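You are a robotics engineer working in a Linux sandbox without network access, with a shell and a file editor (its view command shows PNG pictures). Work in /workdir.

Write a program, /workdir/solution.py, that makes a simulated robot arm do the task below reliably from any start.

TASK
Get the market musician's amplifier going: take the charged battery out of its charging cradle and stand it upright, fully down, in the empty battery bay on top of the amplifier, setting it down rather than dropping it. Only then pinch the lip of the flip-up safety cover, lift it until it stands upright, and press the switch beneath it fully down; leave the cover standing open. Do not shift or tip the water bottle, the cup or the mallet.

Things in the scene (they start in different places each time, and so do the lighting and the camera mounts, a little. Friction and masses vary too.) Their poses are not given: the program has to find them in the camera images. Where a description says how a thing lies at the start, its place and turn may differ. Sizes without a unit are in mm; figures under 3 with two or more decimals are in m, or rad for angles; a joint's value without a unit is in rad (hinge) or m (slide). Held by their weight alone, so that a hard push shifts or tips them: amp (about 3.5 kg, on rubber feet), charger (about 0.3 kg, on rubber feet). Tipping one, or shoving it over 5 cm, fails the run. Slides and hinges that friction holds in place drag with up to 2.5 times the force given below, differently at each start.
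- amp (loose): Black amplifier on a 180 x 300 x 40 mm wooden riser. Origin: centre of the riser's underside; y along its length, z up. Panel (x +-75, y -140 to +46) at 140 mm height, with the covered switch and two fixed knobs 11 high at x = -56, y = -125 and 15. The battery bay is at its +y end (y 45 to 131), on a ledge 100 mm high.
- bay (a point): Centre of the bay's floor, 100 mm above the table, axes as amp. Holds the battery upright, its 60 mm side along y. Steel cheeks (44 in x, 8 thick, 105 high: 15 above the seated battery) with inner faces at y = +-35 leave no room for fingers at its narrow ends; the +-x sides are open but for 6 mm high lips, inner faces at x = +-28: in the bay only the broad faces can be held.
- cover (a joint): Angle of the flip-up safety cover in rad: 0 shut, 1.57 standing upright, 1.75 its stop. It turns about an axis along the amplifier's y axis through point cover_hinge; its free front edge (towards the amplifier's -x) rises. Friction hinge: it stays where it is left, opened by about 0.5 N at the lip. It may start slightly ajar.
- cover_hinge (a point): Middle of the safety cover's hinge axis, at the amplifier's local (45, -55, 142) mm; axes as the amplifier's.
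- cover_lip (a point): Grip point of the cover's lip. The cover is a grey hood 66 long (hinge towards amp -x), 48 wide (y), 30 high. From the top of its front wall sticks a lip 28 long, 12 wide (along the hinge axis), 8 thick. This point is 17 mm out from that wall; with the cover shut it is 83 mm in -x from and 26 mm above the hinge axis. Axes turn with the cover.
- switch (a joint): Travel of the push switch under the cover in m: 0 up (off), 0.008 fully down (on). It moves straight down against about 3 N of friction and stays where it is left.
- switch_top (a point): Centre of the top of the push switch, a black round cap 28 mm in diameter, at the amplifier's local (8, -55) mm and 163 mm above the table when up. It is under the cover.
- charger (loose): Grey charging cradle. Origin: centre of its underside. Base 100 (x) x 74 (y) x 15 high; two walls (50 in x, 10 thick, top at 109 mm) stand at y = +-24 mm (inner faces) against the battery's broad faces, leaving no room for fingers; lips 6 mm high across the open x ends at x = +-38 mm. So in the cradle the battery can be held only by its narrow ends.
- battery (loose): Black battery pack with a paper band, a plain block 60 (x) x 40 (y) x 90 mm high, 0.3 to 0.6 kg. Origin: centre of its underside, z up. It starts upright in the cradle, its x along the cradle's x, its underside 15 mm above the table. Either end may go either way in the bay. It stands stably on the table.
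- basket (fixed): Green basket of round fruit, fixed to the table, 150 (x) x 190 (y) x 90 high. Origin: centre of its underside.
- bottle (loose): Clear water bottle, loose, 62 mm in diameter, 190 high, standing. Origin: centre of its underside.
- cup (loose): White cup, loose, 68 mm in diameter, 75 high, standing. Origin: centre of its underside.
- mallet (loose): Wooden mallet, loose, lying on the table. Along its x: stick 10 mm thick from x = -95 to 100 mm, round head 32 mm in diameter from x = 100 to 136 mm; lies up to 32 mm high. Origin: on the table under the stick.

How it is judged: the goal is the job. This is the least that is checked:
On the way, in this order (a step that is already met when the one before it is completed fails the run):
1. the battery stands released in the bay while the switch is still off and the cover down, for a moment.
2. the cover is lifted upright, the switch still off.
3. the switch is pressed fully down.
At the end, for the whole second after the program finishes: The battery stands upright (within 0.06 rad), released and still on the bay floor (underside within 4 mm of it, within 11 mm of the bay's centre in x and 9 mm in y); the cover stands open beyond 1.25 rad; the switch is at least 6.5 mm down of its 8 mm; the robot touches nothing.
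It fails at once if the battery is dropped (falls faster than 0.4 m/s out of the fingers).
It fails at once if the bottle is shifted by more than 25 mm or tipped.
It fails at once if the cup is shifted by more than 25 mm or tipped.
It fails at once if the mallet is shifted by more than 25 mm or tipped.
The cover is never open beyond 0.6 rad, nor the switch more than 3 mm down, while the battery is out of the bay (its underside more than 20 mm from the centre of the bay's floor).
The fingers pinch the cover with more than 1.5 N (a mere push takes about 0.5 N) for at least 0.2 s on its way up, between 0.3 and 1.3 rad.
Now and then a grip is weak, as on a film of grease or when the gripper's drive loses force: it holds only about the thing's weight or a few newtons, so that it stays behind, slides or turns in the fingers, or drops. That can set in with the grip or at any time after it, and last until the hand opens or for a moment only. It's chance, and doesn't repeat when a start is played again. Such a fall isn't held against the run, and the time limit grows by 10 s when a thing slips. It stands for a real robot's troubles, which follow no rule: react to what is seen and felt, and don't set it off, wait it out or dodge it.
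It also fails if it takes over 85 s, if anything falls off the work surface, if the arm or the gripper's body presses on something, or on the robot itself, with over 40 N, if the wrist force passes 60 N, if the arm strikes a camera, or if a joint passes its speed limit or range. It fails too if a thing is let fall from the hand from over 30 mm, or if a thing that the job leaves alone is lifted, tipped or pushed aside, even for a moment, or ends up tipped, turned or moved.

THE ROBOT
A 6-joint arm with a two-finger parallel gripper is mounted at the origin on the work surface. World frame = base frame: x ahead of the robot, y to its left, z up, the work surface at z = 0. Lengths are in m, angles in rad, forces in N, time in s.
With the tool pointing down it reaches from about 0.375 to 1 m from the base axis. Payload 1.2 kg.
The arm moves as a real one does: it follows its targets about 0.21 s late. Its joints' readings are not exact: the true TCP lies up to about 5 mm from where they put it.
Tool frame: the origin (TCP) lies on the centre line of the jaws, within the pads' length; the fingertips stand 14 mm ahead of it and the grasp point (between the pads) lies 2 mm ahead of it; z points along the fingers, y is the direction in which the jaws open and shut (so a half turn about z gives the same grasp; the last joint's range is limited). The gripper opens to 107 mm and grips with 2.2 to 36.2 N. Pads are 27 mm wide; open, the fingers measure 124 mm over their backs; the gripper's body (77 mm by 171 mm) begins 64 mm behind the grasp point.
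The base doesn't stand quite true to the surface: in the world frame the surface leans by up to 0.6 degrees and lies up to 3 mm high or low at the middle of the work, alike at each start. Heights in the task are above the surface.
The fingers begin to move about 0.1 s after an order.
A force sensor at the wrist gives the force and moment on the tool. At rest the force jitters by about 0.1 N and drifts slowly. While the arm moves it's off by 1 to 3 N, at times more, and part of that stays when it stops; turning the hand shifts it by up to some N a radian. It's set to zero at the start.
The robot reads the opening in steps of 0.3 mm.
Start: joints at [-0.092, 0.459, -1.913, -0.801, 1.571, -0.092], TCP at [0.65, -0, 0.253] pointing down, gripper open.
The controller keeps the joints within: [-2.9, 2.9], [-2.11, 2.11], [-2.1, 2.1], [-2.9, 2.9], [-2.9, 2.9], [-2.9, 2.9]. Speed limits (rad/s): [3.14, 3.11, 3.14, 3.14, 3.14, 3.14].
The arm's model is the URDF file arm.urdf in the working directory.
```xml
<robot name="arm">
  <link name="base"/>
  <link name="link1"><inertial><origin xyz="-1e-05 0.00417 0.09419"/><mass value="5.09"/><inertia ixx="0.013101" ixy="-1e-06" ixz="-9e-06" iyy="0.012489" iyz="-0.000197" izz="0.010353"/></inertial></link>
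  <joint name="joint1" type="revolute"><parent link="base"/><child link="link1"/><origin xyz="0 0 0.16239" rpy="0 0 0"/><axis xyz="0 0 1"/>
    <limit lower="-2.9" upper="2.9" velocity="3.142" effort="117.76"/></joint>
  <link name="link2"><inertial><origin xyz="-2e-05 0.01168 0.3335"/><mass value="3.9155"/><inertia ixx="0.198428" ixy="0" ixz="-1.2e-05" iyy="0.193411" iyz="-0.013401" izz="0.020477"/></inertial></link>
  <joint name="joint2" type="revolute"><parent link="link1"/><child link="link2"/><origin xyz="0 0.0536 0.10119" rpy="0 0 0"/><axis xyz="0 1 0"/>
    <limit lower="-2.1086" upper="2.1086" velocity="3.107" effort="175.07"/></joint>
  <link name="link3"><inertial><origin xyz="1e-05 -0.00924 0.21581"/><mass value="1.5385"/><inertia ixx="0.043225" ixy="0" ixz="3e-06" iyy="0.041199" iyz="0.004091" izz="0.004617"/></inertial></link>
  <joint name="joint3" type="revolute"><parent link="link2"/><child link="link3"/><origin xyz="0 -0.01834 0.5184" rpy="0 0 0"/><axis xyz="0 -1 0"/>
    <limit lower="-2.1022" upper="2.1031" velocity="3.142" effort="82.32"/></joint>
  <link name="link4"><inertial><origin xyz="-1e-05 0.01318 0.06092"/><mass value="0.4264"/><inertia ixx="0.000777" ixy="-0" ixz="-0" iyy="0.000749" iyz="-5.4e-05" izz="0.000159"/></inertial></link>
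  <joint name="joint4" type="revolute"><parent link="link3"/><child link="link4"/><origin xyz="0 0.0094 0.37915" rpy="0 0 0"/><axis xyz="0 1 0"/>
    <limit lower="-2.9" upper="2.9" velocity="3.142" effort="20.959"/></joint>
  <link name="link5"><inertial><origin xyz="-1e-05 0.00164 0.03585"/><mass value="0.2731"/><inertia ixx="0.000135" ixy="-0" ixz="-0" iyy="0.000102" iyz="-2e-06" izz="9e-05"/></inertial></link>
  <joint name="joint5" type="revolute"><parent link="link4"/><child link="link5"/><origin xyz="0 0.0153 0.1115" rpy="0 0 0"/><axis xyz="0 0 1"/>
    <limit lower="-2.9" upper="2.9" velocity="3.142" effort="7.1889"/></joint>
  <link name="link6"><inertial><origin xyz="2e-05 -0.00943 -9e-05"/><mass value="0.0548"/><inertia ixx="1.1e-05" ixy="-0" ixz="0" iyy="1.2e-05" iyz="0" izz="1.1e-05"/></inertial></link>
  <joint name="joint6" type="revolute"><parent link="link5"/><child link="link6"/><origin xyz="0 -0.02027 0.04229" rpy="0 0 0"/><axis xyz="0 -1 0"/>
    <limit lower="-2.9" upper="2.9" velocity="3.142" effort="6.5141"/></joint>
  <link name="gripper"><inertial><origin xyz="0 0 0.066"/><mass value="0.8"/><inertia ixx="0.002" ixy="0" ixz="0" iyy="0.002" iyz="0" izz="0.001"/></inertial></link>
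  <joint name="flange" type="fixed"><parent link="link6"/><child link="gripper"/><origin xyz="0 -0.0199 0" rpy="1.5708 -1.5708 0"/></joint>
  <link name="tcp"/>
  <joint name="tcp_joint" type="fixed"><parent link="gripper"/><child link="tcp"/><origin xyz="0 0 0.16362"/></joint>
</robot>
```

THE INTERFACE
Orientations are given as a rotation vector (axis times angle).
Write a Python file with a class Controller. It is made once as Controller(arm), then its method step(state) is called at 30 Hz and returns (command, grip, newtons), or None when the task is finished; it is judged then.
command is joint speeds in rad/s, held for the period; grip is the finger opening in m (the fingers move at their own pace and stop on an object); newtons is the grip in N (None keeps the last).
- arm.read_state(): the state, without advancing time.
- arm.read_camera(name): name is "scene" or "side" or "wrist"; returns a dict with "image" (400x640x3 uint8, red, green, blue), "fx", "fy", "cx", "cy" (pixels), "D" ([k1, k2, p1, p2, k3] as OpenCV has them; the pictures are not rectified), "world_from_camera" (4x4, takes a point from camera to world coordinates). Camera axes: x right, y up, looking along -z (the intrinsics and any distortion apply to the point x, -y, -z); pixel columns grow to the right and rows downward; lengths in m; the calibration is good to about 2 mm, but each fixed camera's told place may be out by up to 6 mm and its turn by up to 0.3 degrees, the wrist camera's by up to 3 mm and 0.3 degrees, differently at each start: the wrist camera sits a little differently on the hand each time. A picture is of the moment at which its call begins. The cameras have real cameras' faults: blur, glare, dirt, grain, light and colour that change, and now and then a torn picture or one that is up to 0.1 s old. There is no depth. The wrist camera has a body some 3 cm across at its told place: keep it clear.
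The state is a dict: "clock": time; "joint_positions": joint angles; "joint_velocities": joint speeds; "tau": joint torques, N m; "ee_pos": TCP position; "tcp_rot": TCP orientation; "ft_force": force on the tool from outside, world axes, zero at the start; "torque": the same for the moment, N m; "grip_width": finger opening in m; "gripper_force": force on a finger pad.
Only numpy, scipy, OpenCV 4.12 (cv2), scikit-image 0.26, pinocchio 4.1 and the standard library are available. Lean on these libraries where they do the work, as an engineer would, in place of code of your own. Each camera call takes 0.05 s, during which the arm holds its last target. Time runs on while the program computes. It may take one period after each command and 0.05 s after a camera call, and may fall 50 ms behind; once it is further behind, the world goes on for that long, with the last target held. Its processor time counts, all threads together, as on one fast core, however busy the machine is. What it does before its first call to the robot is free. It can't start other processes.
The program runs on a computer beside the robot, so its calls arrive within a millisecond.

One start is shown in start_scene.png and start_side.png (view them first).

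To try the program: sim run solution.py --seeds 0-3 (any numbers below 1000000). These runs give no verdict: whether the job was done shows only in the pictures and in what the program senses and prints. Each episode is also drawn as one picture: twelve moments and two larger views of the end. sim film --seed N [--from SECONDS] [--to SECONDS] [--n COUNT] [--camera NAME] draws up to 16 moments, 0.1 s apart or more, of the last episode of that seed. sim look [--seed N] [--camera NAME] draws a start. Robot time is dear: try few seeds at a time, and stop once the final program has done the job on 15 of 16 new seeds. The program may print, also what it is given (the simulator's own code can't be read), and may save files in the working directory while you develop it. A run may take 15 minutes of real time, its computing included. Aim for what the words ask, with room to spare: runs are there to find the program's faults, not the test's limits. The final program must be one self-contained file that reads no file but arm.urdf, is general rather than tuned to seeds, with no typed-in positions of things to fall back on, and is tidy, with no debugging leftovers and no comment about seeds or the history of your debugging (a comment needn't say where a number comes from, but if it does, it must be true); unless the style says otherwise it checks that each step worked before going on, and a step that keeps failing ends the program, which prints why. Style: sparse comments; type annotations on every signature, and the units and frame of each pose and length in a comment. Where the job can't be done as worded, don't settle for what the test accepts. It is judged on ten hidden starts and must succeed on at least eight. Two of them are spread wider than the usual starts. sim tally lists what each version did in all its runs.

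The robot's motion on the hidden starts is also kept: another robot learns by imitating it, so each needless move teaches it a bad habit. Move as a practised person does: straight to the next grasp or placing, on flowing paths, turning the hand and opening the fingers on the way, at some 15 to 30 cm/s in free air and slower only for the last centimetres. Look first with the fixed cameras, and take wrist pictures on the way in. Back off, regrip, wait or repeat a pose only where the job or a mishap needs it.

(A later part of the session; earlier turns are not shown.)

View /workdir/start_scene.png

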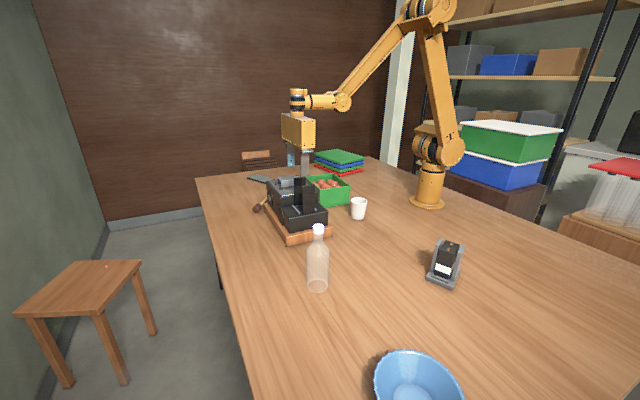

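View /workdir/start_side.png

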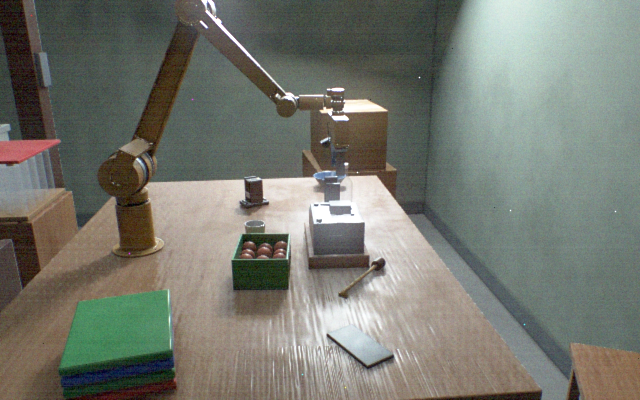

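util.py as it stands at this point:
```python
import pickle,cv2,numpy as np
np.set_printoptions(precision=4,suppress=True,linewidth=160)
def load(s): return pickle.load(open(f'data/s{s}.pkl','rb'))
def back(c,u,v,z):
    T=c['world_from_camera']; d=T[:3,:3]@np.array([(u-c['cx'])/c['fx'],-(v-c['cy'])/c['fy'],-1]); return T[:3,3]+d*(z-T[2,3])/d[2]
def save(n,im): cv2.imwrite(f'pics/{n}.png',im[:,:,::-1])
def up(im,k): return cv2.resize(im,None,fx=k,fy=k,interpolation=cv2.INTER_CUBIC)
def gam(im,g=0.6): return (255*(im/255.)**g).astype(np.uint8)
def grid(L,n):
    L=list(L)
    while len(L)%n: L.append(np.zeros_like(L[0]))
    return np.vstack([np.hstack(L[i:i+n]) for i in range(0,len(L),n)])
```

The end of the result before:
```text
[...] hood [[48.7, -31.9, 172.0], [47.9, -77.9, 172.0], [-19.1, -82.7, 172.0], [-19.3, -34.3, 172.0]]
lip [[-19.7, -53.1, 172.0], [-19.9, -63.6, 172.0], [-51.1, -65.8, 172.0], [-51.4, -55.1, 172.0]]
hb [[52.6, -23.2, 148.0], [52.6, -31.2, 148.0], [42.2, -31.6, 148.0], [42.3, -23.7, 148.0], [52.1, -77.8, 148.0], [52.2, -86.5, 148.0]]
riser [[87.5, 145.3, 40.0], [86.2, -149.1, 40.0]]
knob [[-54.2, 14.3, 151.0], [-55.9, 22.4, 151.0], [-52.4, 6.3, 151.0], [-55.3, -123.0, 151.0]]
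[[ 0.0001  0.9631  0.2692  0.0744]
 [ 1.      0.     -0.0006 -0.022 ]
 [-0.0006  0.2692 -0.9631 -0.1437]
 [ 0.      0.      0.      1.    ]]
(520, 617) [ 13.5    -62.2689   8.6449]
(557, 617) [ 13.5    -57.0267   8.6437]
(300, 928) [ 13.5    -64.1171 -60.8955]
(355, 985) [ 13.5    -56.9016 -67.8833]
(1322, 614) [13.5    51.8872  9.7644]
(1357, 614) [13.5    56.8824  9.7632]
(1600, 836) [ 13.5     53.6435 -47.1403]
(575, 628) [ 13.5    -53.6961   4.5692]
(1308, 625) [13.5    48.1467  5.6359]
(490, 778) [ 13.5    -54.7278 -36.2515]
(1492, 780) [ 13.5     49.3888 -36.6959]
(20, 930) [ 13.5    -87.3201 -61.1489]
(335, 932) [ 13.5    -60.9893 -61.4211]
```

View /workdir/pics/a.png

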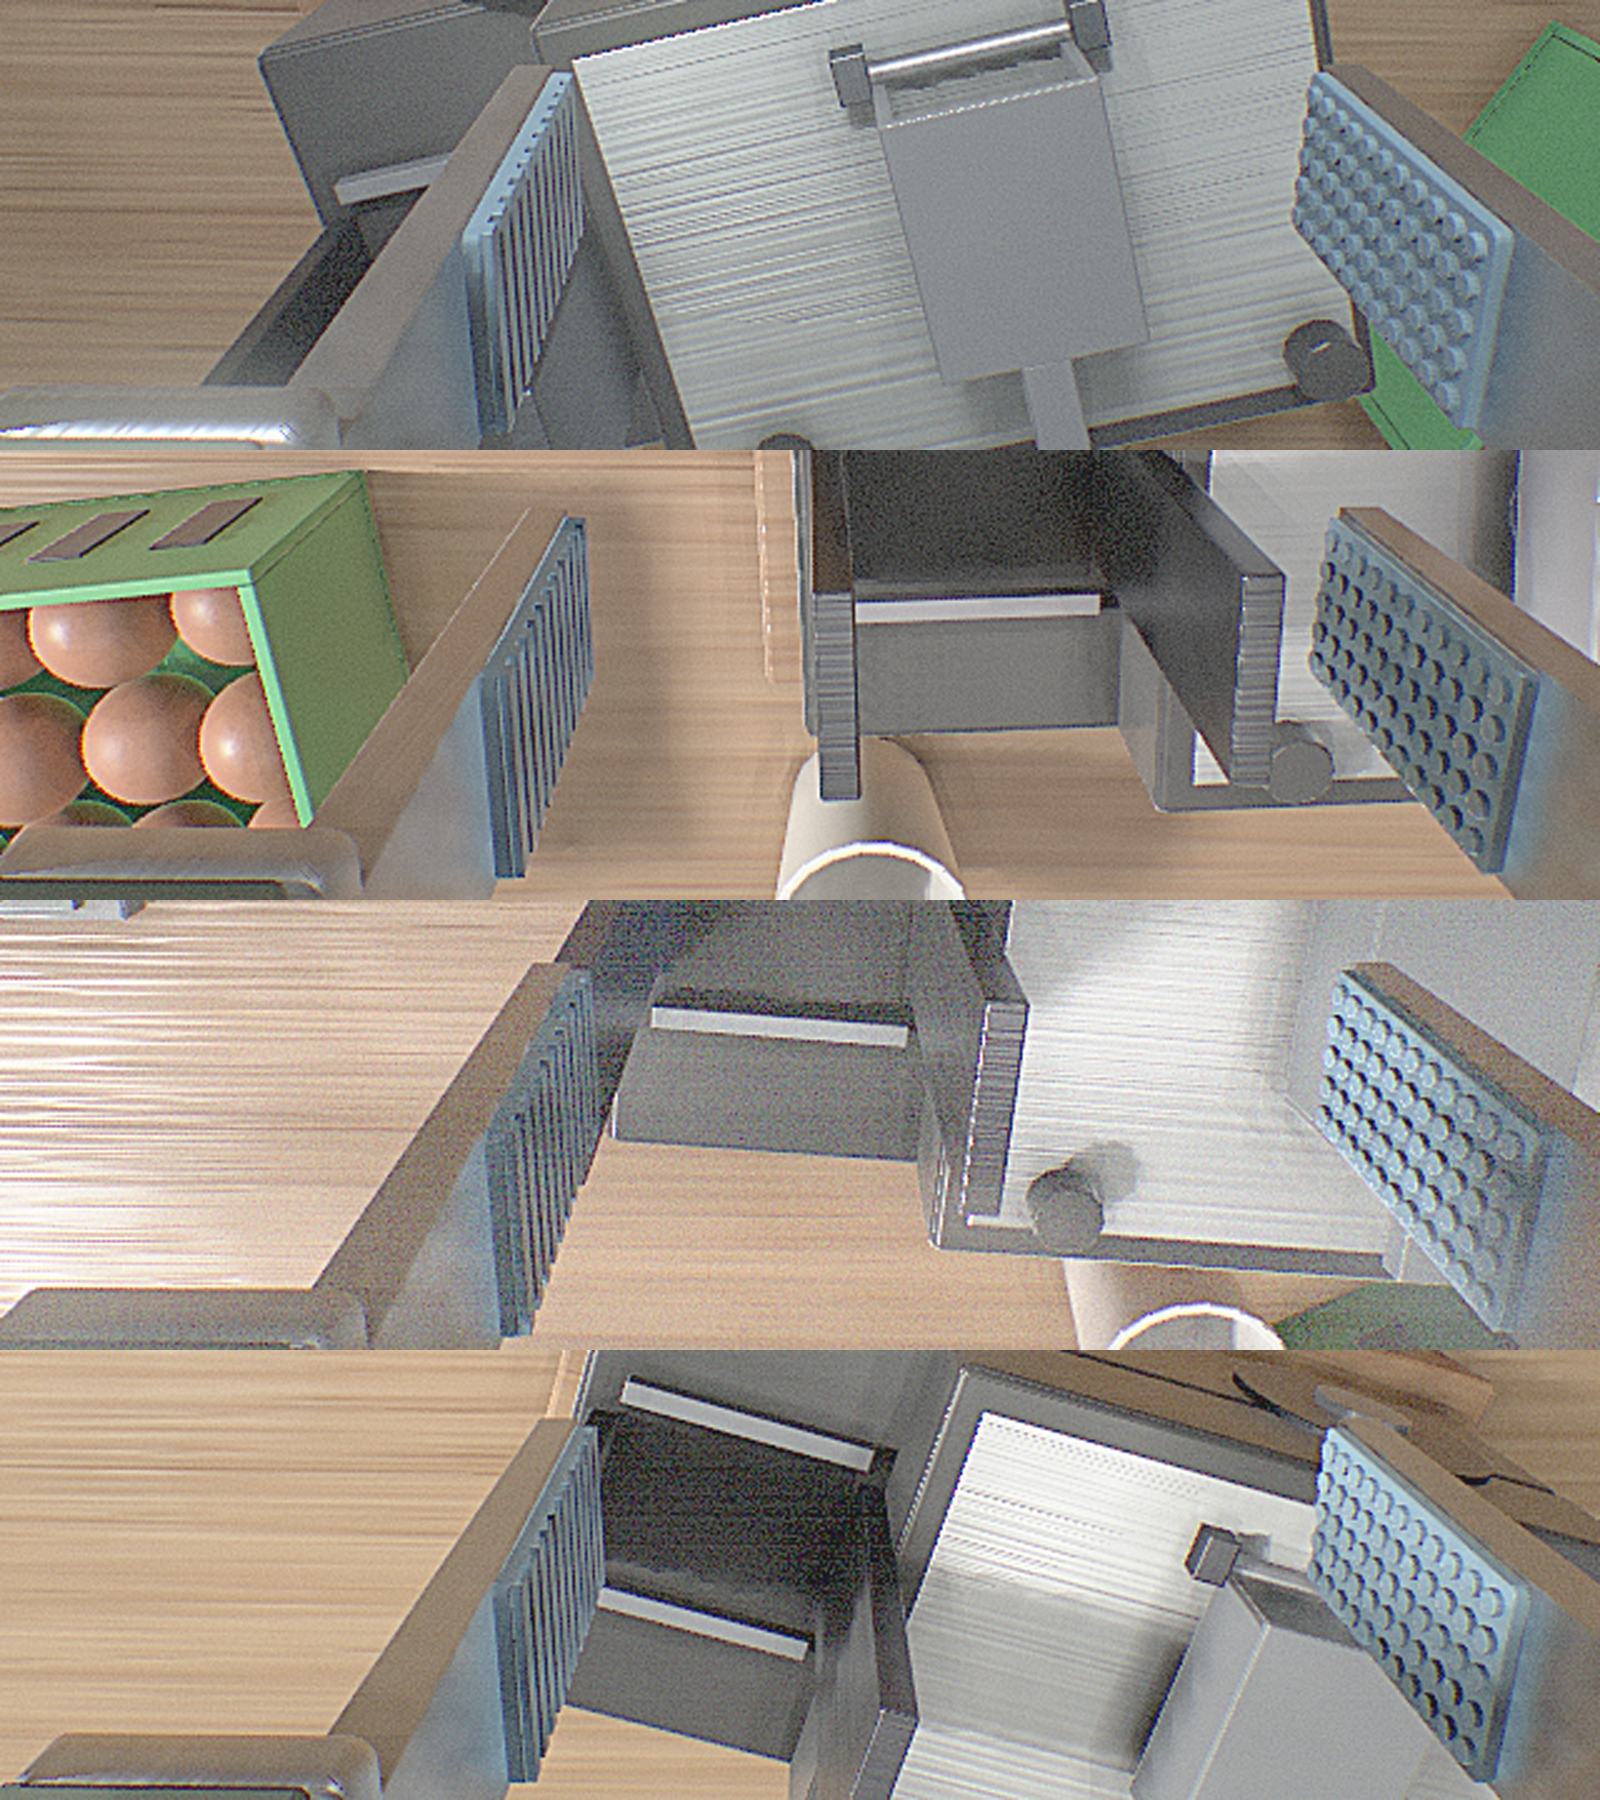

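```bash
cd /workdir; cat > vis.py <<'E'
from __future__ import annotations

import itertools
from collections import deque
from collections.abc import Callable, Generator, Sequence
from dataclasses import dataclass, field
from pathlib import Path
from typing import Any

import cv2
import numpy as np
import pinocchio as pin
from scipy import ndimage
from scipy.spatial.transform import Rotation

cv2.setNumThreads(1)
Array = np.ndarray
MM = 1e-3


# ---------------------------------------------------------------- geometry

def frame(x: float = 0, y: float = 0, z: float = 0, yaw: float = 0,
          pitch: float = 0, roll: float = 0) -> Array:
    """4x4 transform: a shift (m), then turns (rad) about z, the new y and the new x."""
    out = np.eye(4)
    out[:3, :3] = pin.rpy.rpyToMatrix(float(roll), float(pitch), float(yaw))
    out[:3, 3] = x, y, z
    return out


def apply(pose: Array, points: Array | Sequence[float]) -> Array:
    return np.asarray(points) @ pose[:3, :3].T + pose[:3, 3]


def nearest_turn(yaw: float, reference: float, period: float = np.pi) -> float:
    return yaw + period * round((reference - yaw) / period)


class Shape:
    """Edge samples and opaque boxes in a thing's own frame, in m.

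    Built from boxes (x0, x1, y0, y1, z0, z1) and lines (x0, y0, z0, x1, y1, z1) in mm.
    """

    def __init__(self, boxes: Sequence[Sequence[float]] = (),
                 lines: Sequence[Sequence[float]] = (), spacing: float = 6.0) -> None:
        spans = np.sort(np.reshape(boxes, (-1, 3, 2)).astype(float), axis=2)
        segments = list(np.reshape(lines, (-1, 2, 3)))
        for span in spans:
            corners = np.array(list(itertools.product(*span)))
            segments += [corners[[a, a + bit]] for bit in (1, 2, 4) for a in range(8) if not a & bit]
        points, tangents = [], []
        for start, end in segments:
            length = np.linalg.norm(end - start)
            count = round(length / spacing)
            points += [start + (end - start) * (i + 0.5) / count for i in range(count)]
            tangents += [(end - start) / length] * count
        self.points = np.reshape(points, (-1, 3)) * MM
        self.tangents = np.reshape(tangents, (-1, 3))
        self.low, self.high = (spans[..., 0] + 0.3) * MM, (spans[..., 1] - 0.3) * MM

    def hides(self, eye: Array, points: Array) -> Array:
        """Which points lie behind a box as seen from the eye (both in the shape's frame, m)."""
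        inverse = 1 / (points - eye + 1e-12).T[:, None]
        a, b = (self.low - eye).T[..., None] * inverse, (self.high - eye).T[..., None] * inverse
        enter, leave = np.minimum(a, b).max(0), np.maximum(a, b).min(0)
        return ((enter < leave) & (enter < 1) & (leave > 0)).any(0)


Parts = list[tuple[Shape, Array]]  # shapes, each with its pose in the world frame
Model = Callable[[Array], Parts]


def outline(x0: float, x1: float, y0: float, y1: float, z: float) -> list[tuple[float, ...]]:
    """The four sides of a level rectangle, in mm."""
    return [(x0, y0, z, x1, y0, z), (x0, y1, z, x1, y1, z), (x0, y0, z, x0, y1, z), (x1, y0, z, x1, y1, z)]


def samples(parts: Parts) -> tuple[Array, Array]:
    """Edge points (world frame, m) and their directions."""
    return (np.vstack([apply(pose, shape.points) for shape, pose in parts]),
            np.vstack([shape.tangents @ pose[:3, :3].T for shape, pose in parts]))

#MODELS
AMP_BOXES = [(-90, 90, -150, 150, 2, 40), (-75, 75, -140, 135, 40, 100), (-75, 75, -140, 46, 100, 140),
             (-22, 22, 45, 53, 100, 205), (-22, 22, 123, 131, 100, 205)]
AMP_COARSE = Shape(AMP_BOXES, outline(-66, 66, -137, 38, 141), spacing=20)
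AMP = Shape(AMP_BOXES[1:] + [(28, 34, 53, 123, 100, 106), (-34, -28, 53, 123, 100, 106)],
            outline(-66, 66, -137, 38, 141), spacing=8)
COVER = Shape([(-66, 0, -24, 24, 0, 30), (-94, -66, -6, 6, 22, 30)], spacing=4)
CRADLE_BOXES = [(-50, 50, -37, 37, 3, 15), (-25, 25, 24, 34, 15, 109), (-25, 25, -34, -24, 15, 109)]
CRADLE = Shape(CRADLE_BOXES)
LOADED_CRADLE = Shape(CRADLE_BOXES + [(-30, 30, -20, 20, 15, 105)], spacing=13)
BATTERY = Shape([(-30, 30, -20, 20, 0, 90)], spacing=4)
def amp_model(p):
    pose=frame(*p[:4],*p[5:7])
    return [(AMP,pose),(COVER,pose@frame(.045,-.055,.142,0,p[4]))]
def hand_boxes(width):
    h=width/2/MM
    return Shape([(-16,16,h-2,h+12,-70,16),(-16,16,-h-12,-h+2,-70,16),(-40,19,-90,90,-150,-58)],spacing=1e3)
#END

# ---------------------------------------------------------------- vision

class View:
    """A rectified picture with its projection from the world frame."""

    def __init__(self, image: Array, intrinsics: Array, pose: Array, blockers: Parts) -> None:
        """pose: world from camera (m), with x right, y down and z ahead."""
        self.image, self.intrinsics, self.pose, self.blockers = image, intrinsics, pose, blockers
        self.eye = pose[:3, 3]
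        self.matrix = intrinsics @ np.linalg.inv(pose)[:3]

    def project(self, points: Array) -> Array:
        rays = points @ self.matrix[:, :3].T + self.matrix[:, 3]
        return rays[..., :2] / np.maximum(rays[..., 2:], 1e-3)

    def sees(self, points: Array, parts: Parts) -> Array:
        pixels = self.project(points)
        seen = ((pixels > 4) & (pixels < np.array(self.image.shape[1::-1]) - 5)).all(1)
        for shape, pose in parts + self.blockers:
            local = np.linalg.inv(pose)
            seen[seen] = ~shape.hides(apply(local, self.eye), apply(local, points[seen]))
        return seen

    def directions(self, points: Array, tangents: Array) -> Array:
        along = self.project(points + MM * tangents) - self.project(points)
        return along / (np.linalg.norm(along, axis=1, keepdims=True) + 1e-9)

    def halved(self) -> View:
        return View(cv2.pyrDown(self.image), np.diag([0.5, 0.5, 1]) @ self.intrinsics, self.pose, self.blockers)

    def edge_field(self, blur: float) -> Array:
        """Per pixel, (cos, sin) of twice the gradient's angle, times a saturating edge strength."""
        smooth = cv2.GaussianBlur(self.image, (0, 0), 0.7)
        gx, gy = (cv2.Sobel(smooth, -1, dx, 1 - dx, scale=0.125) for dx in (1, 0))
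        xx, yy, xy = (cv2.transform(a * b, np.ones((1, 3))) for a, b in ((gx, gx), (gy, gy), (gx, gy)))
        energy = xx + yy
        scale = energy + 0.7 * cv2.blur(energy, (7, 7)) + 3 * np.median(energy[::4, ::4]) + 1e-5
        return cv2.GaussianBlur(cv2.merge([(xx - yy) / scale, 2 * xy / scale]), (0, 0), blur)


def edge_scores(view: View, edges: Array, parts: Parts, shifts: Array) -> Array:
    """How well the parts' edges match the picture after each shift (world frame, m)."""
    centre = shifts.mean(0)
    parts = [(shape, frame(*centre) @ pose) for shape, pose in parts]
    points, tangents = samples(parts)
    seen = view.sees(points, parts)
    if seen.sum() < 8:
        return np.zeros(len(shifts))
    tx, ty = view.directions(points[seen], tangents[seen]).T
    expected = np.stack([ty * ty - tx * tx, -2 * tx * ty], 1).astype(np.float32)
    base = (view.matrix[:, :3] @ points[seen].T + view.matrix[:, 3:]).astype(np.float32)
    moved = (view.matrix[:, :3] @ (shifts - centre).T).astype(np.float32)
    u, v, depth = moved[:, :, None] + base[:, None, :]
    found = cv2.remap(edges, u / depth, v / depth, cv2.INTER_NEAREST)
    return found.reshape(len(shifts), -1) @ expected.ravel() / np.sqrt(seen.sum())


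def score_map(view: View, edges: Array, place: Callable[[float], Parts],
              xs: Array, ys: Array, yaws: Array, tile: int) -> Array:
    """Edge scores, indexed [yaw, x, y], for a thing standing on the table (world frame, m)."""
    scores = np.zeros((len(yaws), len(xs), len(ys)), np.float32)
    grid = np.stack(np.meshgrid(xs, ys, [0.0], indexing="ij"), -1)[:, :, 0]
    for i, j in itertools.product(range(0, len(xs), tile), range(0, len(ys), tile)):
        shifts = grid[i:i + tile, j:j + tile]
        for k, yaw in enumerate(yaws):
            found = edge_scores(view, edges, place(yaw), shifts.reshape(-1, 3))
            scores[k, i:i + tile, j:j + tile] = found.reshape(shifts.shape[:2])
    return scores


def edge_offsets(view: View, pixels: Array, along: Array, reach: int) -> tuple[Array, Array]:
    """Offsets (px) and strengths of the best few image edges across each model edge sample."""
    normal = along[:, ::-1] * (-1, 1)
    across = np.arange(-reach - 2, reach + 3)
    spots = (pixels[:, None, None] + normal[:, None, None] * across[None, None, :, None]
             + along[:, None, None] * np.linspace(-3, 3, 5)[None, :, None, None]).astype(np.float32)
    strips = cv2.remap(view.image, spots.reshape(len(pixels), -1, 2), None, cv2.INTER_LINEAR,
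                       borderMode=cv2.BORDER_REPLICATE)
    profile = strips.reshape(len(pixels), 5, -1, 3).mean(1)
    slope = np.linalg.norm(profile[:, 2:] - profile[:, :-2], axis=2)
    left, mid, right = slope[:, :-2], slope[:, 1:-1], slope[:, 2:]
    offsets = across[2:-2] + 0.5 * (left - right) / np.minimum(left - 2 * mid + right, -1e-6)
    peaks = np.where((mid >= left) & (mid > right), mid, 0)
    best = np.argsort(-peaks, axis=1)[:, :4]
    floor = 2.5 * np.median(slope) + 0.3 * slope.max(1, keepdims=True) + 0.005
    peaks = np.take_along_axis(peaks, best, 1) ** 2
    return np.take_along_axis(offsets, best, 1).clip(-reach, reach), peaks / (peaks + floor ** 2)


@dataclass
class Fit:
    params: Array
    support: float  # mean strength of the image edges found on the model's edges, 0 to 1
    count: int  # edge samples in view
    spread: Array  # standard deviations of the parameters


def fit(views: Sequence[View], model: Model, guess: Array, prior: Sequence[float],
        reaches: Sequence[int] = (8, 4)) -> Fit:
    """Pull a model onto the edges in the pictures; prior: each parameter's standard deviation."""
    params, stiffness = np.array(guess, float), np.diag(1 / np.square(prior))
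    for reach in reaches:
        parts = model(params)
        points, tangents = samples(parts)
        nudged = np.array([samples(model(params + 1e-4 * unit))[0] for unit in np.eye(len(params))])
        rows = []
        for view in views:
            seen = view.sees(points, parts)
            if seen.sum() >= 8:
                pixels, along = view.project(points[seen]), view.directions(points[seen], tangents[seen])
                moves = (view.project(nudged[:, seen]) - pixels) / 1e-4
                jacobian = (moves * along[:, ::-1] * (-1, 1)).sum(2).T
                rows.append((jacobian, *edge_offsets(view, pixels, along, reach)))
        if not rows:
            return Fit(params, 0.0, 0, np.array(prior))
        jacobian, offsets, strengths = (np.vstack(column) for column in zip(*rows))
        step = np.zeros(len(params))
        for sigma in np.geomspace(reach / 2, max(0.8, reach / 6), 10):
            likely = strengths * np.exp(-0.5 * ((offsets - (jacobian @ step)[:, None]) / sigma) ** 2)
            weights = likely / (likely.sum(1, keepdims=True) + 0.25) / 4
            hessian = jacobian.T @ (jacobian * weights.sum(1)[:, None]) + stiffness
            step = np.linalg.solve(hessian, jacobian.T @ (weights * offsets).sum(1) + stiffness @ (guess - params))
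        params += step
    return Fit(params, likely.max(1).mean(), len(likely), np.sqrt(np.diag(np.linalg.inv(hessian))))
E
cat >> util.py <<'E'
from vis import *
def mkview(c,blockers=(),img=None):
    K=np.array([[c['fx'],0,c['cx']],[0,c['fy'],c['cy']],[0,0,1]])
    im=c['image'] if img is None else img
    im=cv2.undistort(np.sqrt(im.astype(np.float32)/255),K,np.array(c['D']))
    return View(im,K,c['world_from_camera']@np.diag([1,-1,-1,1]),list(blockers))
def tcp(st):
    T=np.eye(4); T[:3,:3]=Rotation.from_rotvec(st['tcp_rot']).as_matrix(); T[:3,3]=st['ee_pos']; return T
def draw(v,parts,k=2,im=None,col=(255,0,0)):
    if im is None: im=up((v.image.clip(0,1)**1.5*255).astype(np.uint8),k)
    p,t=samples(parts); s=v.sees(p,parts)
    for u in v.project(p[s]): cv2.circle(im,tuple(np.round(((u+.5)*k-.5)*16).astype(int)),16,col,-1,cv2.LINE_AA,4)
    return im
E
cat > t1.py <<'E'
from util import *
import time,sys
L=[];res={}
for s in range(12):
    d=load(s); t0=time.process_time()
    V=[mkview(d[n],img=d[n]['image']/2+d['more'][0][n]['image']/2) for n in('scene','side')]
    W=mkview(d['wrist'],[(hand_boxes(.1066),tcp(d['state']))])
    xs=np.arange(.4,.9,.01); ys=np.arange(-.3,.3,.01); yw=np.arange(-1,1.01,.1)
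    S=[score_map(v,v.edge_field(1.5),lambda a:[(AMP_COARSE,frame(yaw=a))],xs,ys,yw,30) for v in V]
    T=sum(ndimage.maximum_filter(x,(1,3,3))+x for x in S); k,i,j=np.unravel_index(T.argmax(),T.shape)
    p=np.array([xs[i],ys[j],0,yw[k]]); t1=time.process_time()
    f0=fit(V,lambda p:[(AMP,frame(*p))],p,[.02,.02,.003,.1],(4,3))
    h=W.halved().halved(); xs=f0.params[0]+np.arange(-.024,.025,.003); ys=f0.params[1]+np.arange(-.024,.025,.003); yw=f0.params[3]+np.arange(-.06,.061,.03)
    T=score_map(h,h.edge_field(1),lambda a:[(AMP,frame(yaw=a))],xs,ys,yw,30);k,i,j=np.unravel_index(T.argmax(),T.shape)
    t2=time.process_time()
    f=fit([W],amp_model,np.array([xs[i],ys[j],0,yw[k],.05,0,0]),[.01,.01,.006,.05,.1,.005,.005],(12,6,3))
    print(s,p,f0.params,round(f0.support,2),f.params,round(f.support,2),f.count,np.diff([t0,t1,t2,time.process_time()]))
    res[s]=f.params
    L.append(draw(W,amp_model(f.params),1))
save('a',grid(L,3)); pickle.dump(res,open('amp.pkl','wb'))
E
OMP_NUM_THREADS=1 python t1.py
```

View /workdir/pics/a.png

```text
0 [ 0.66  0.13  0.   -0.1 ] [ 0.6571  0.1232  0.0018 -0.1028] 0.26 [ 0.6537  0.1255 -0.004  -0.123   0.0339  0.0043  0.003 ] 0.28 389 [0.5933 0.0278 0.0328]
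1 [0.57 0.02 0.   0.2 ] [ 0.5756  0.0234 -0.0035  0.2388] 0.32 [ 0.5667  0.026  -0.0036  0.2413  0.0083  0.0053  0.0034] 0.35 272 [0.5597 0.0321 0.0199]
2 [ 0.67  0.07  0.   -0.2 ] [ 0.6656  0.0717 -0.0031 -0.2485] 0.27 [ 0.6572  0.058  -0.0053 -0.2592  0.0427  0.0007 -0.0025] 0.3 502 [0.5159 0.0314 0.0204]
3 [ 0.62 -0.11  0.   -0.  ] [ 0.622  -0.1144 -0.0018  0.0481] 0.3 [ 0.6155 -0.1113  0.0009  0.0368  0.1577 -0.0001 -0.0014] 0.32 337 [0.5307 0.028  0.0158]
4 [ 0.67 -0.07  0.   -0.3 ] [ 0.6687 -0.069   0.0019 -0.2528] 0.27 [ 0.6666 -0.0685 -0.0062 -0.2592  0.0809  0.0022 -0.0052] 0.31 380 [0.5117 0.0408 0.0256]
5 [ 0.58  0.08  0.   -0.1 ] [ 0.5839  0.0754  0.0032 -0.1389] 0.29 [ 0.5819  0.0787 -0.0051 -0.1431  0.1634  0.0022 -0.0009] 0.35 369 [0.534  0.0311 0.0204]
6 [ 0.62 -0.06  0.   -0.1 ] [ 0.6233 -0.0605  0.0013 -0.0814] 0.27 [ 0.6132 -0.0616 -0.0002 -0.088   0.1181  0.0042 -0.0009] 0.28 391 [0.4873 0.0277 0.0195]
7 [ 0.67  0.02  0.   -0.2 ] [ 0.6692  0.0122 -0.0003 -0.167 ] 0.3 [ 0.6698  0.0107 -0.0029 -0.1718  0.1183  0.0035  0.0012] 0.3 442 [0.4904 0.037  0.0244]
8 [0.53 0.15 0.   0.2 ] [ 0.5322  0.1531 -0.0019  0.165 ] 0.3 [ 0.5251  0.1645 -0.008   0.1584  0.0836 -0.0014  0.0033] 0.31 212 [0.5128 0.0464 0.0247]
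9 [ 0.67  0.05  0.   -0.3 ] [ 0.673   0.0519  0.0002 -0.2627] 0.27 [ 0.671   0.045  -0.0035 -0.2726  0.1117  0.0015  0.0005] 0.34 420 [0.4882 0.0344 0.0232]
10 [ 0.65  0.02  0.   -0.2 ] [ 0.6525  0.0168  0.0044 -0.2051] 0.27 [ 0.6441  0.0087 -0.0044 -0.2156  0.1519 -0.0008  0.0011] 0.27 537 [0.5766 0.0421 0.0309]
11 [ 0.56 -0.03  0.   -0.3 ] [ 0.5564 -0.0354  0.0035 -0.2821] 0.27 [ 0.5494 -0.038  -0.0004 -0.3001  0.0722 -0.0014 -0.0024] 0.36 250 [0.5622 0.0328 0.0154]
```

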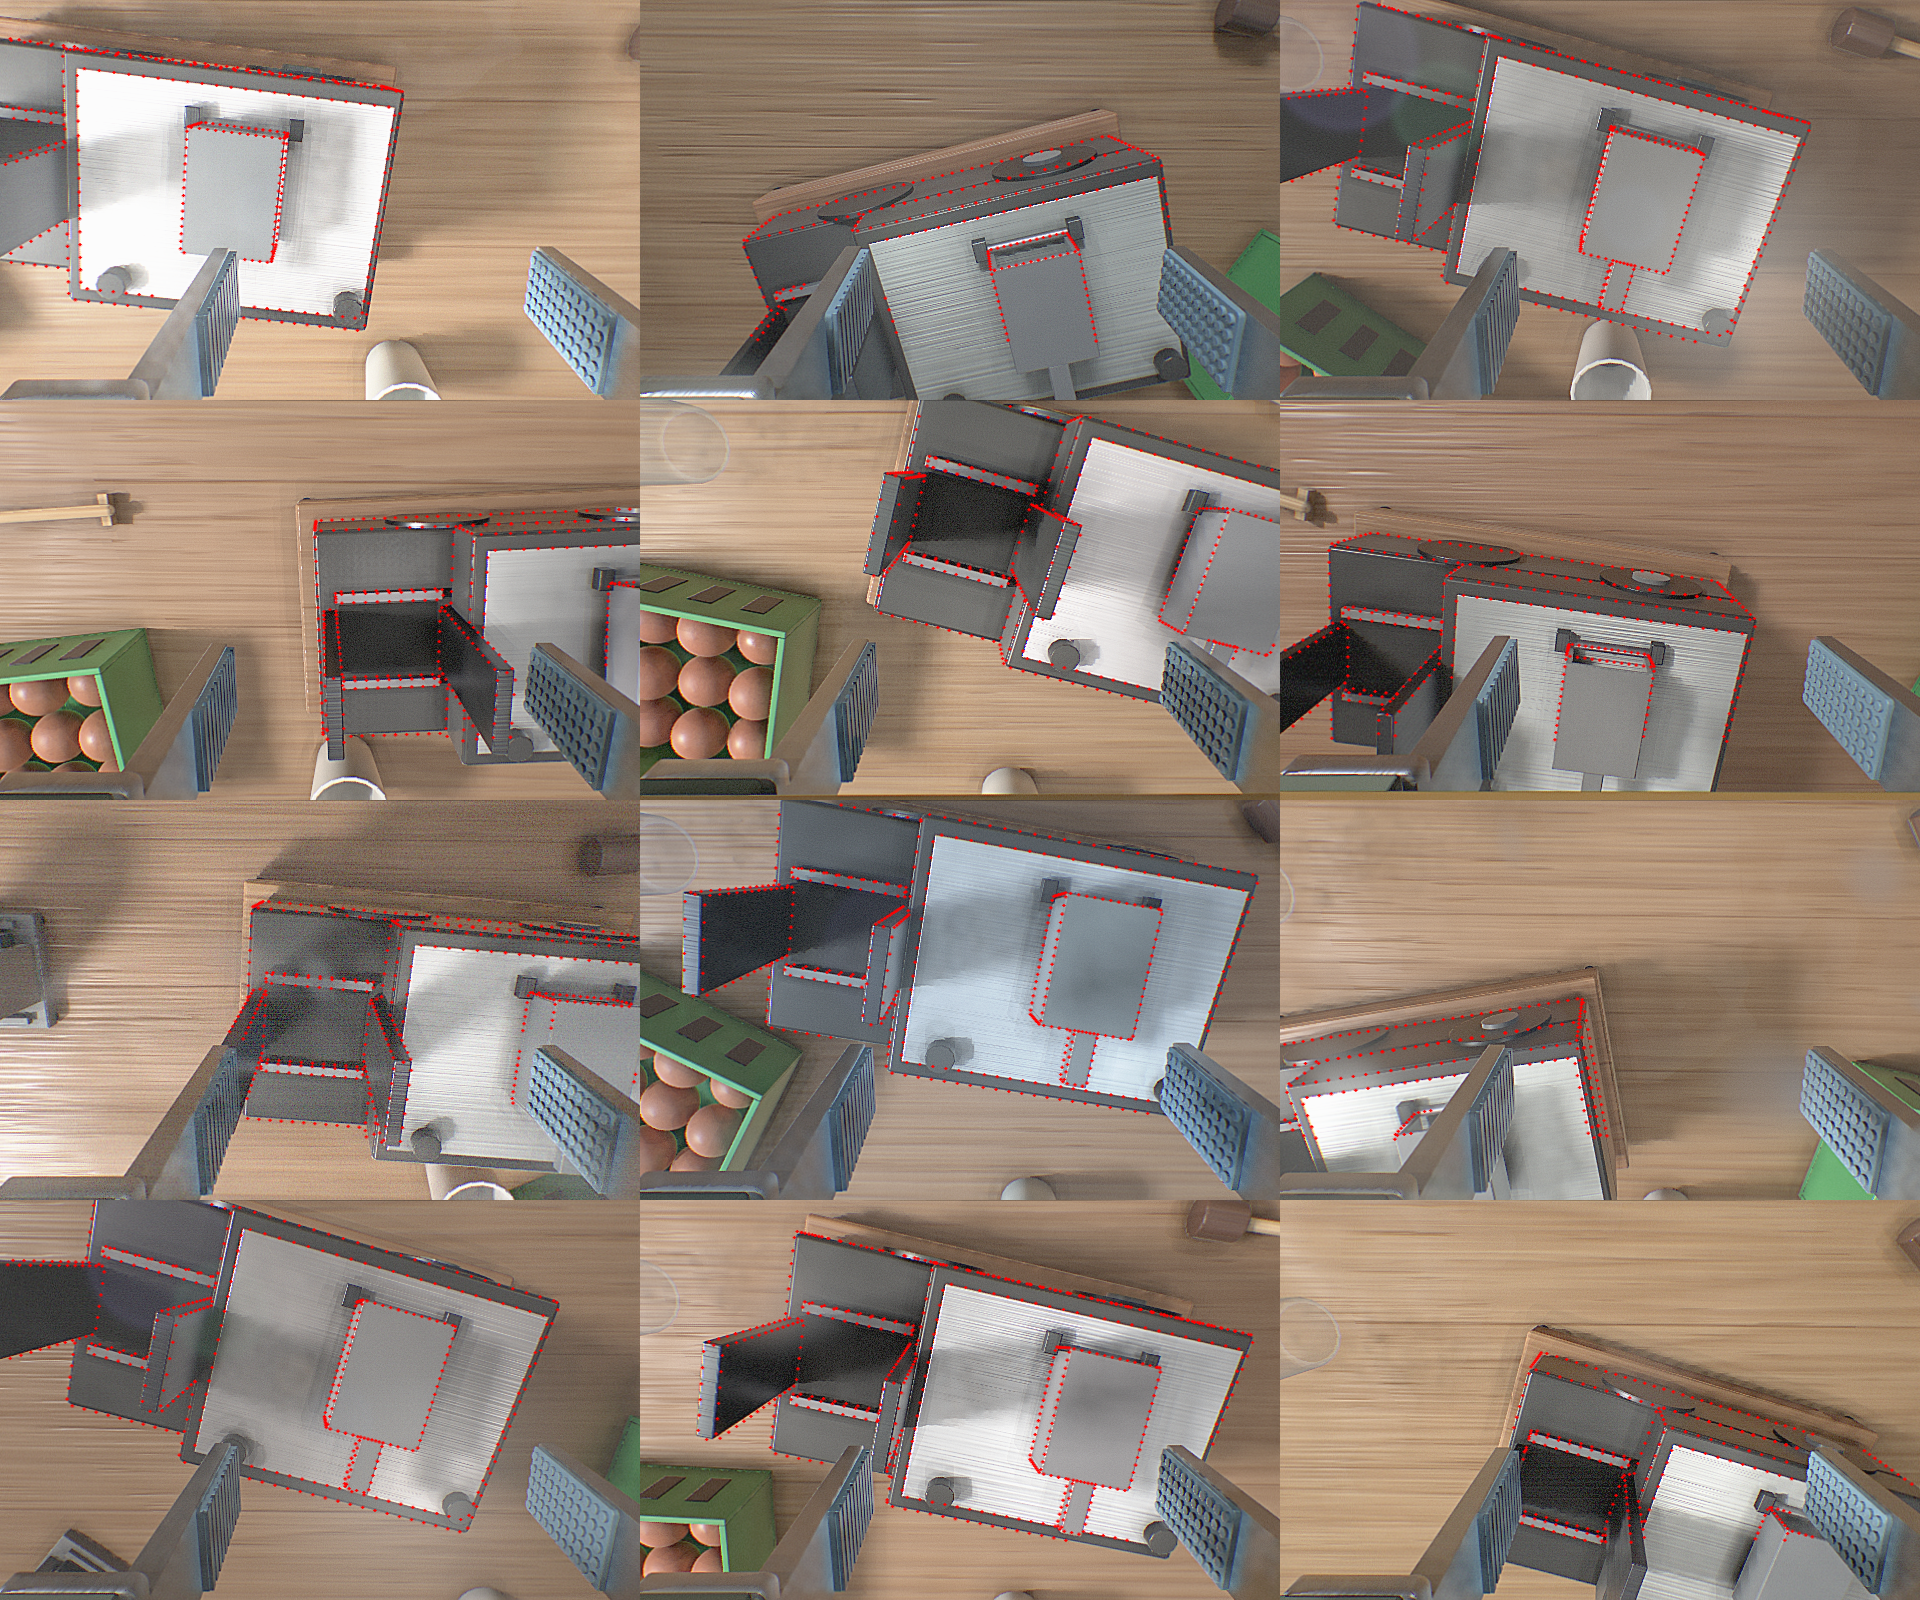

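```bash
cd /workdir; python - <<'E'
from util import *
b={0:('scene',323,268),1:('scene',321,272),2:('scene',318,258),4:('scene',297,250),6:('scene',388,262),3:('side',388,255),5:('side',382,255),9:('side',368,252),8:('scene',328,263),7:('scene',312,257)}
L=[]
for s,(n,u,v) in b.items():
    c=load(s)[n]; print(s,back(c,u,v,0.09)); L.append(up(gam(c['image'][v-50:v+50,u-30:u+30],.8),6))
save('b',grid(L,5))
E
cat > t2.py <<'E'
from util import *
import time,sys
A=pickle.load(open('amp.pkl','rb'))
for s in range(12):
    d=load(s); t0=time.process_time()
    bl=[(AMP_COARSE,frame(*A[s][:4]))]
    V=[mkview(d[n],bl,img=d[n]['image']/2+d['more'][0][n]['image']/2) for n in('scene','side')]
    xs=np.arange(.25,.9,.006); ys=np.arange(-.6,.6,.006); yw=np.arange(-np.pi/2,np.pi/2-.01,np.pi/12)
    S=[score_map(v,v.edge_field(.8),lambda a:[(LOADED_CRADLE,frame(yaw=a))],xs,ys,yw,28) for v in V]
    T=sum(ndimage.maximum_filter(x,(1,3,3))+x for x in S)/2
    X,Y=np.meshgrid(xs,ys,indexing='ij'); loc=apply(np.linalg.inv(bl[0][1]),np.stack([X,Y,0*X],-1))
    T[:,(abs(loc[...,0])<.12)&(abs(loc[...,1])<.18)]=0
    out=[]
    for r in range(3):
        k,i,j=np.unravel_index(T.argmax(),T.shape); out.append(np.array([xs[i],ys[j],yw[k],T.max(),S[0][k,i,j],S[1][k,i,j]]).round(2)); T[:,np.hypot(X-xs[i],Y-ys[j])<.06]=0
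    print(s,*out,round(time.process_time()-t0,2))
E
OMP_NUM_THREADS=1 python t2.py
```

View /workdir/pics/b.png

```text
0 [0.7209 0.3403 0.09  ]
1 [0.7401 0.3567 0.09  ]
2 [0.741  0.2999 0.09  ]
4 [0.7456 0.2444 0.09  ]
6 [0.5654 0.394  0.09  ]
3 [ 0.7359 -0.3283  0.09  ]
5 [ 0.7233 -0.2921  0.09  ]
9 [ 0.7086 -0.2795  0.09  ]
8 [0.7112 0.311  0.09  ]
7 [0.7362 0.2744 0.09  ]
0 [ 0.6  -0.39 -0.52  5.23  1.97  2.93] [ 0.45 -0.15 -0.    3.27 -0.03  3.27] [ 0.48  0.4  -1.05  3.04  0.98  2.04] 1.42
1 [ 0.48  0.42 -0.    6.8   4.39  2.23] [0.74 0.35 1.05 3.89 2.42 1.13] [ 0.37 -0.59 -1.57  3.55  1.98  1.48] 1.54
2 [ 0.45 -0.32 -0.26  4.85  1.39  3.44] [0.76 0.32 1.31 3.96 1.58 2.17] [0.77 0.38 1.31 3.92 1.32 2.36] 1.37
3 [ 0.73 -0.35  1.31  5.22  2.64  2.41] [ 0.75 -0.26  1.31  4.91  2.66  2.26] [ 0.54 -0.43 -0.26  4.55  0.96  3.58] 1.33
4 [ 0.62 -0.35 -0.26  4.2   1.25  2.27] [ 0.42 -0.04 -1.57  3.59  2.11  1.39] [0.66 0.23 1.31 3.57 1.95 1.58] 1.51
5 [ 0.4   0.4  -0.26  5.32  2.14  3.01] [ 0.38  0.03 -0.52  4.07  2.04  1.94] [ 0.63 -0.44  1.31  3.86  1.42  2.45] 1.4
6 [ 0.65  0.3  -0.    3.65  3.42 -0.14] [ 0.38 -0.57  1.05  3.14  2.46  0.31] [0.56 0.38 0.79 2.9  1.85 0.98] 1.3
7 [ 0.43 -0.37 -0.26  4.75  1.39  3.35] [0.77 0.34 1.31 3.81 1.91 1.82] [0.65 0.25 1.05 3.79 2.92 0.78] 1.32
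8 [ 0.52  0.39  0.26  3.23  3.01 -0.17] [ 0.53 -0.23 -0.26  3.17  1.78  1.31] [ 0.72  0.33 -0.52  2.79  2.05  0.56] 1.35
9 [ 0.42  0.27 -0.79  6.12  2.84  3.14] [ 0.7  -0.29 -0.26  4.05  2.76  1.23] [ 0.68 -0.14  1.31  4.02  2.95  1.03] 1.26
10 [ 0.4  -0.38 -0.    4.65  0.93  3.63] [ 0.36 -0.59  1.05  4.24  3.33  0.9 ] [ 0.74 -0.22  1.31  3.95  2.08  1.78] 1.44
11 [ 0.37  0.41 -0.52  5.97  3.28  2.53] [ 0.41 -0.04 -1.57  3.93  1.84  2.06] [0.65 0.23 1.05 3.88 2.51 1.25] 1.1
```

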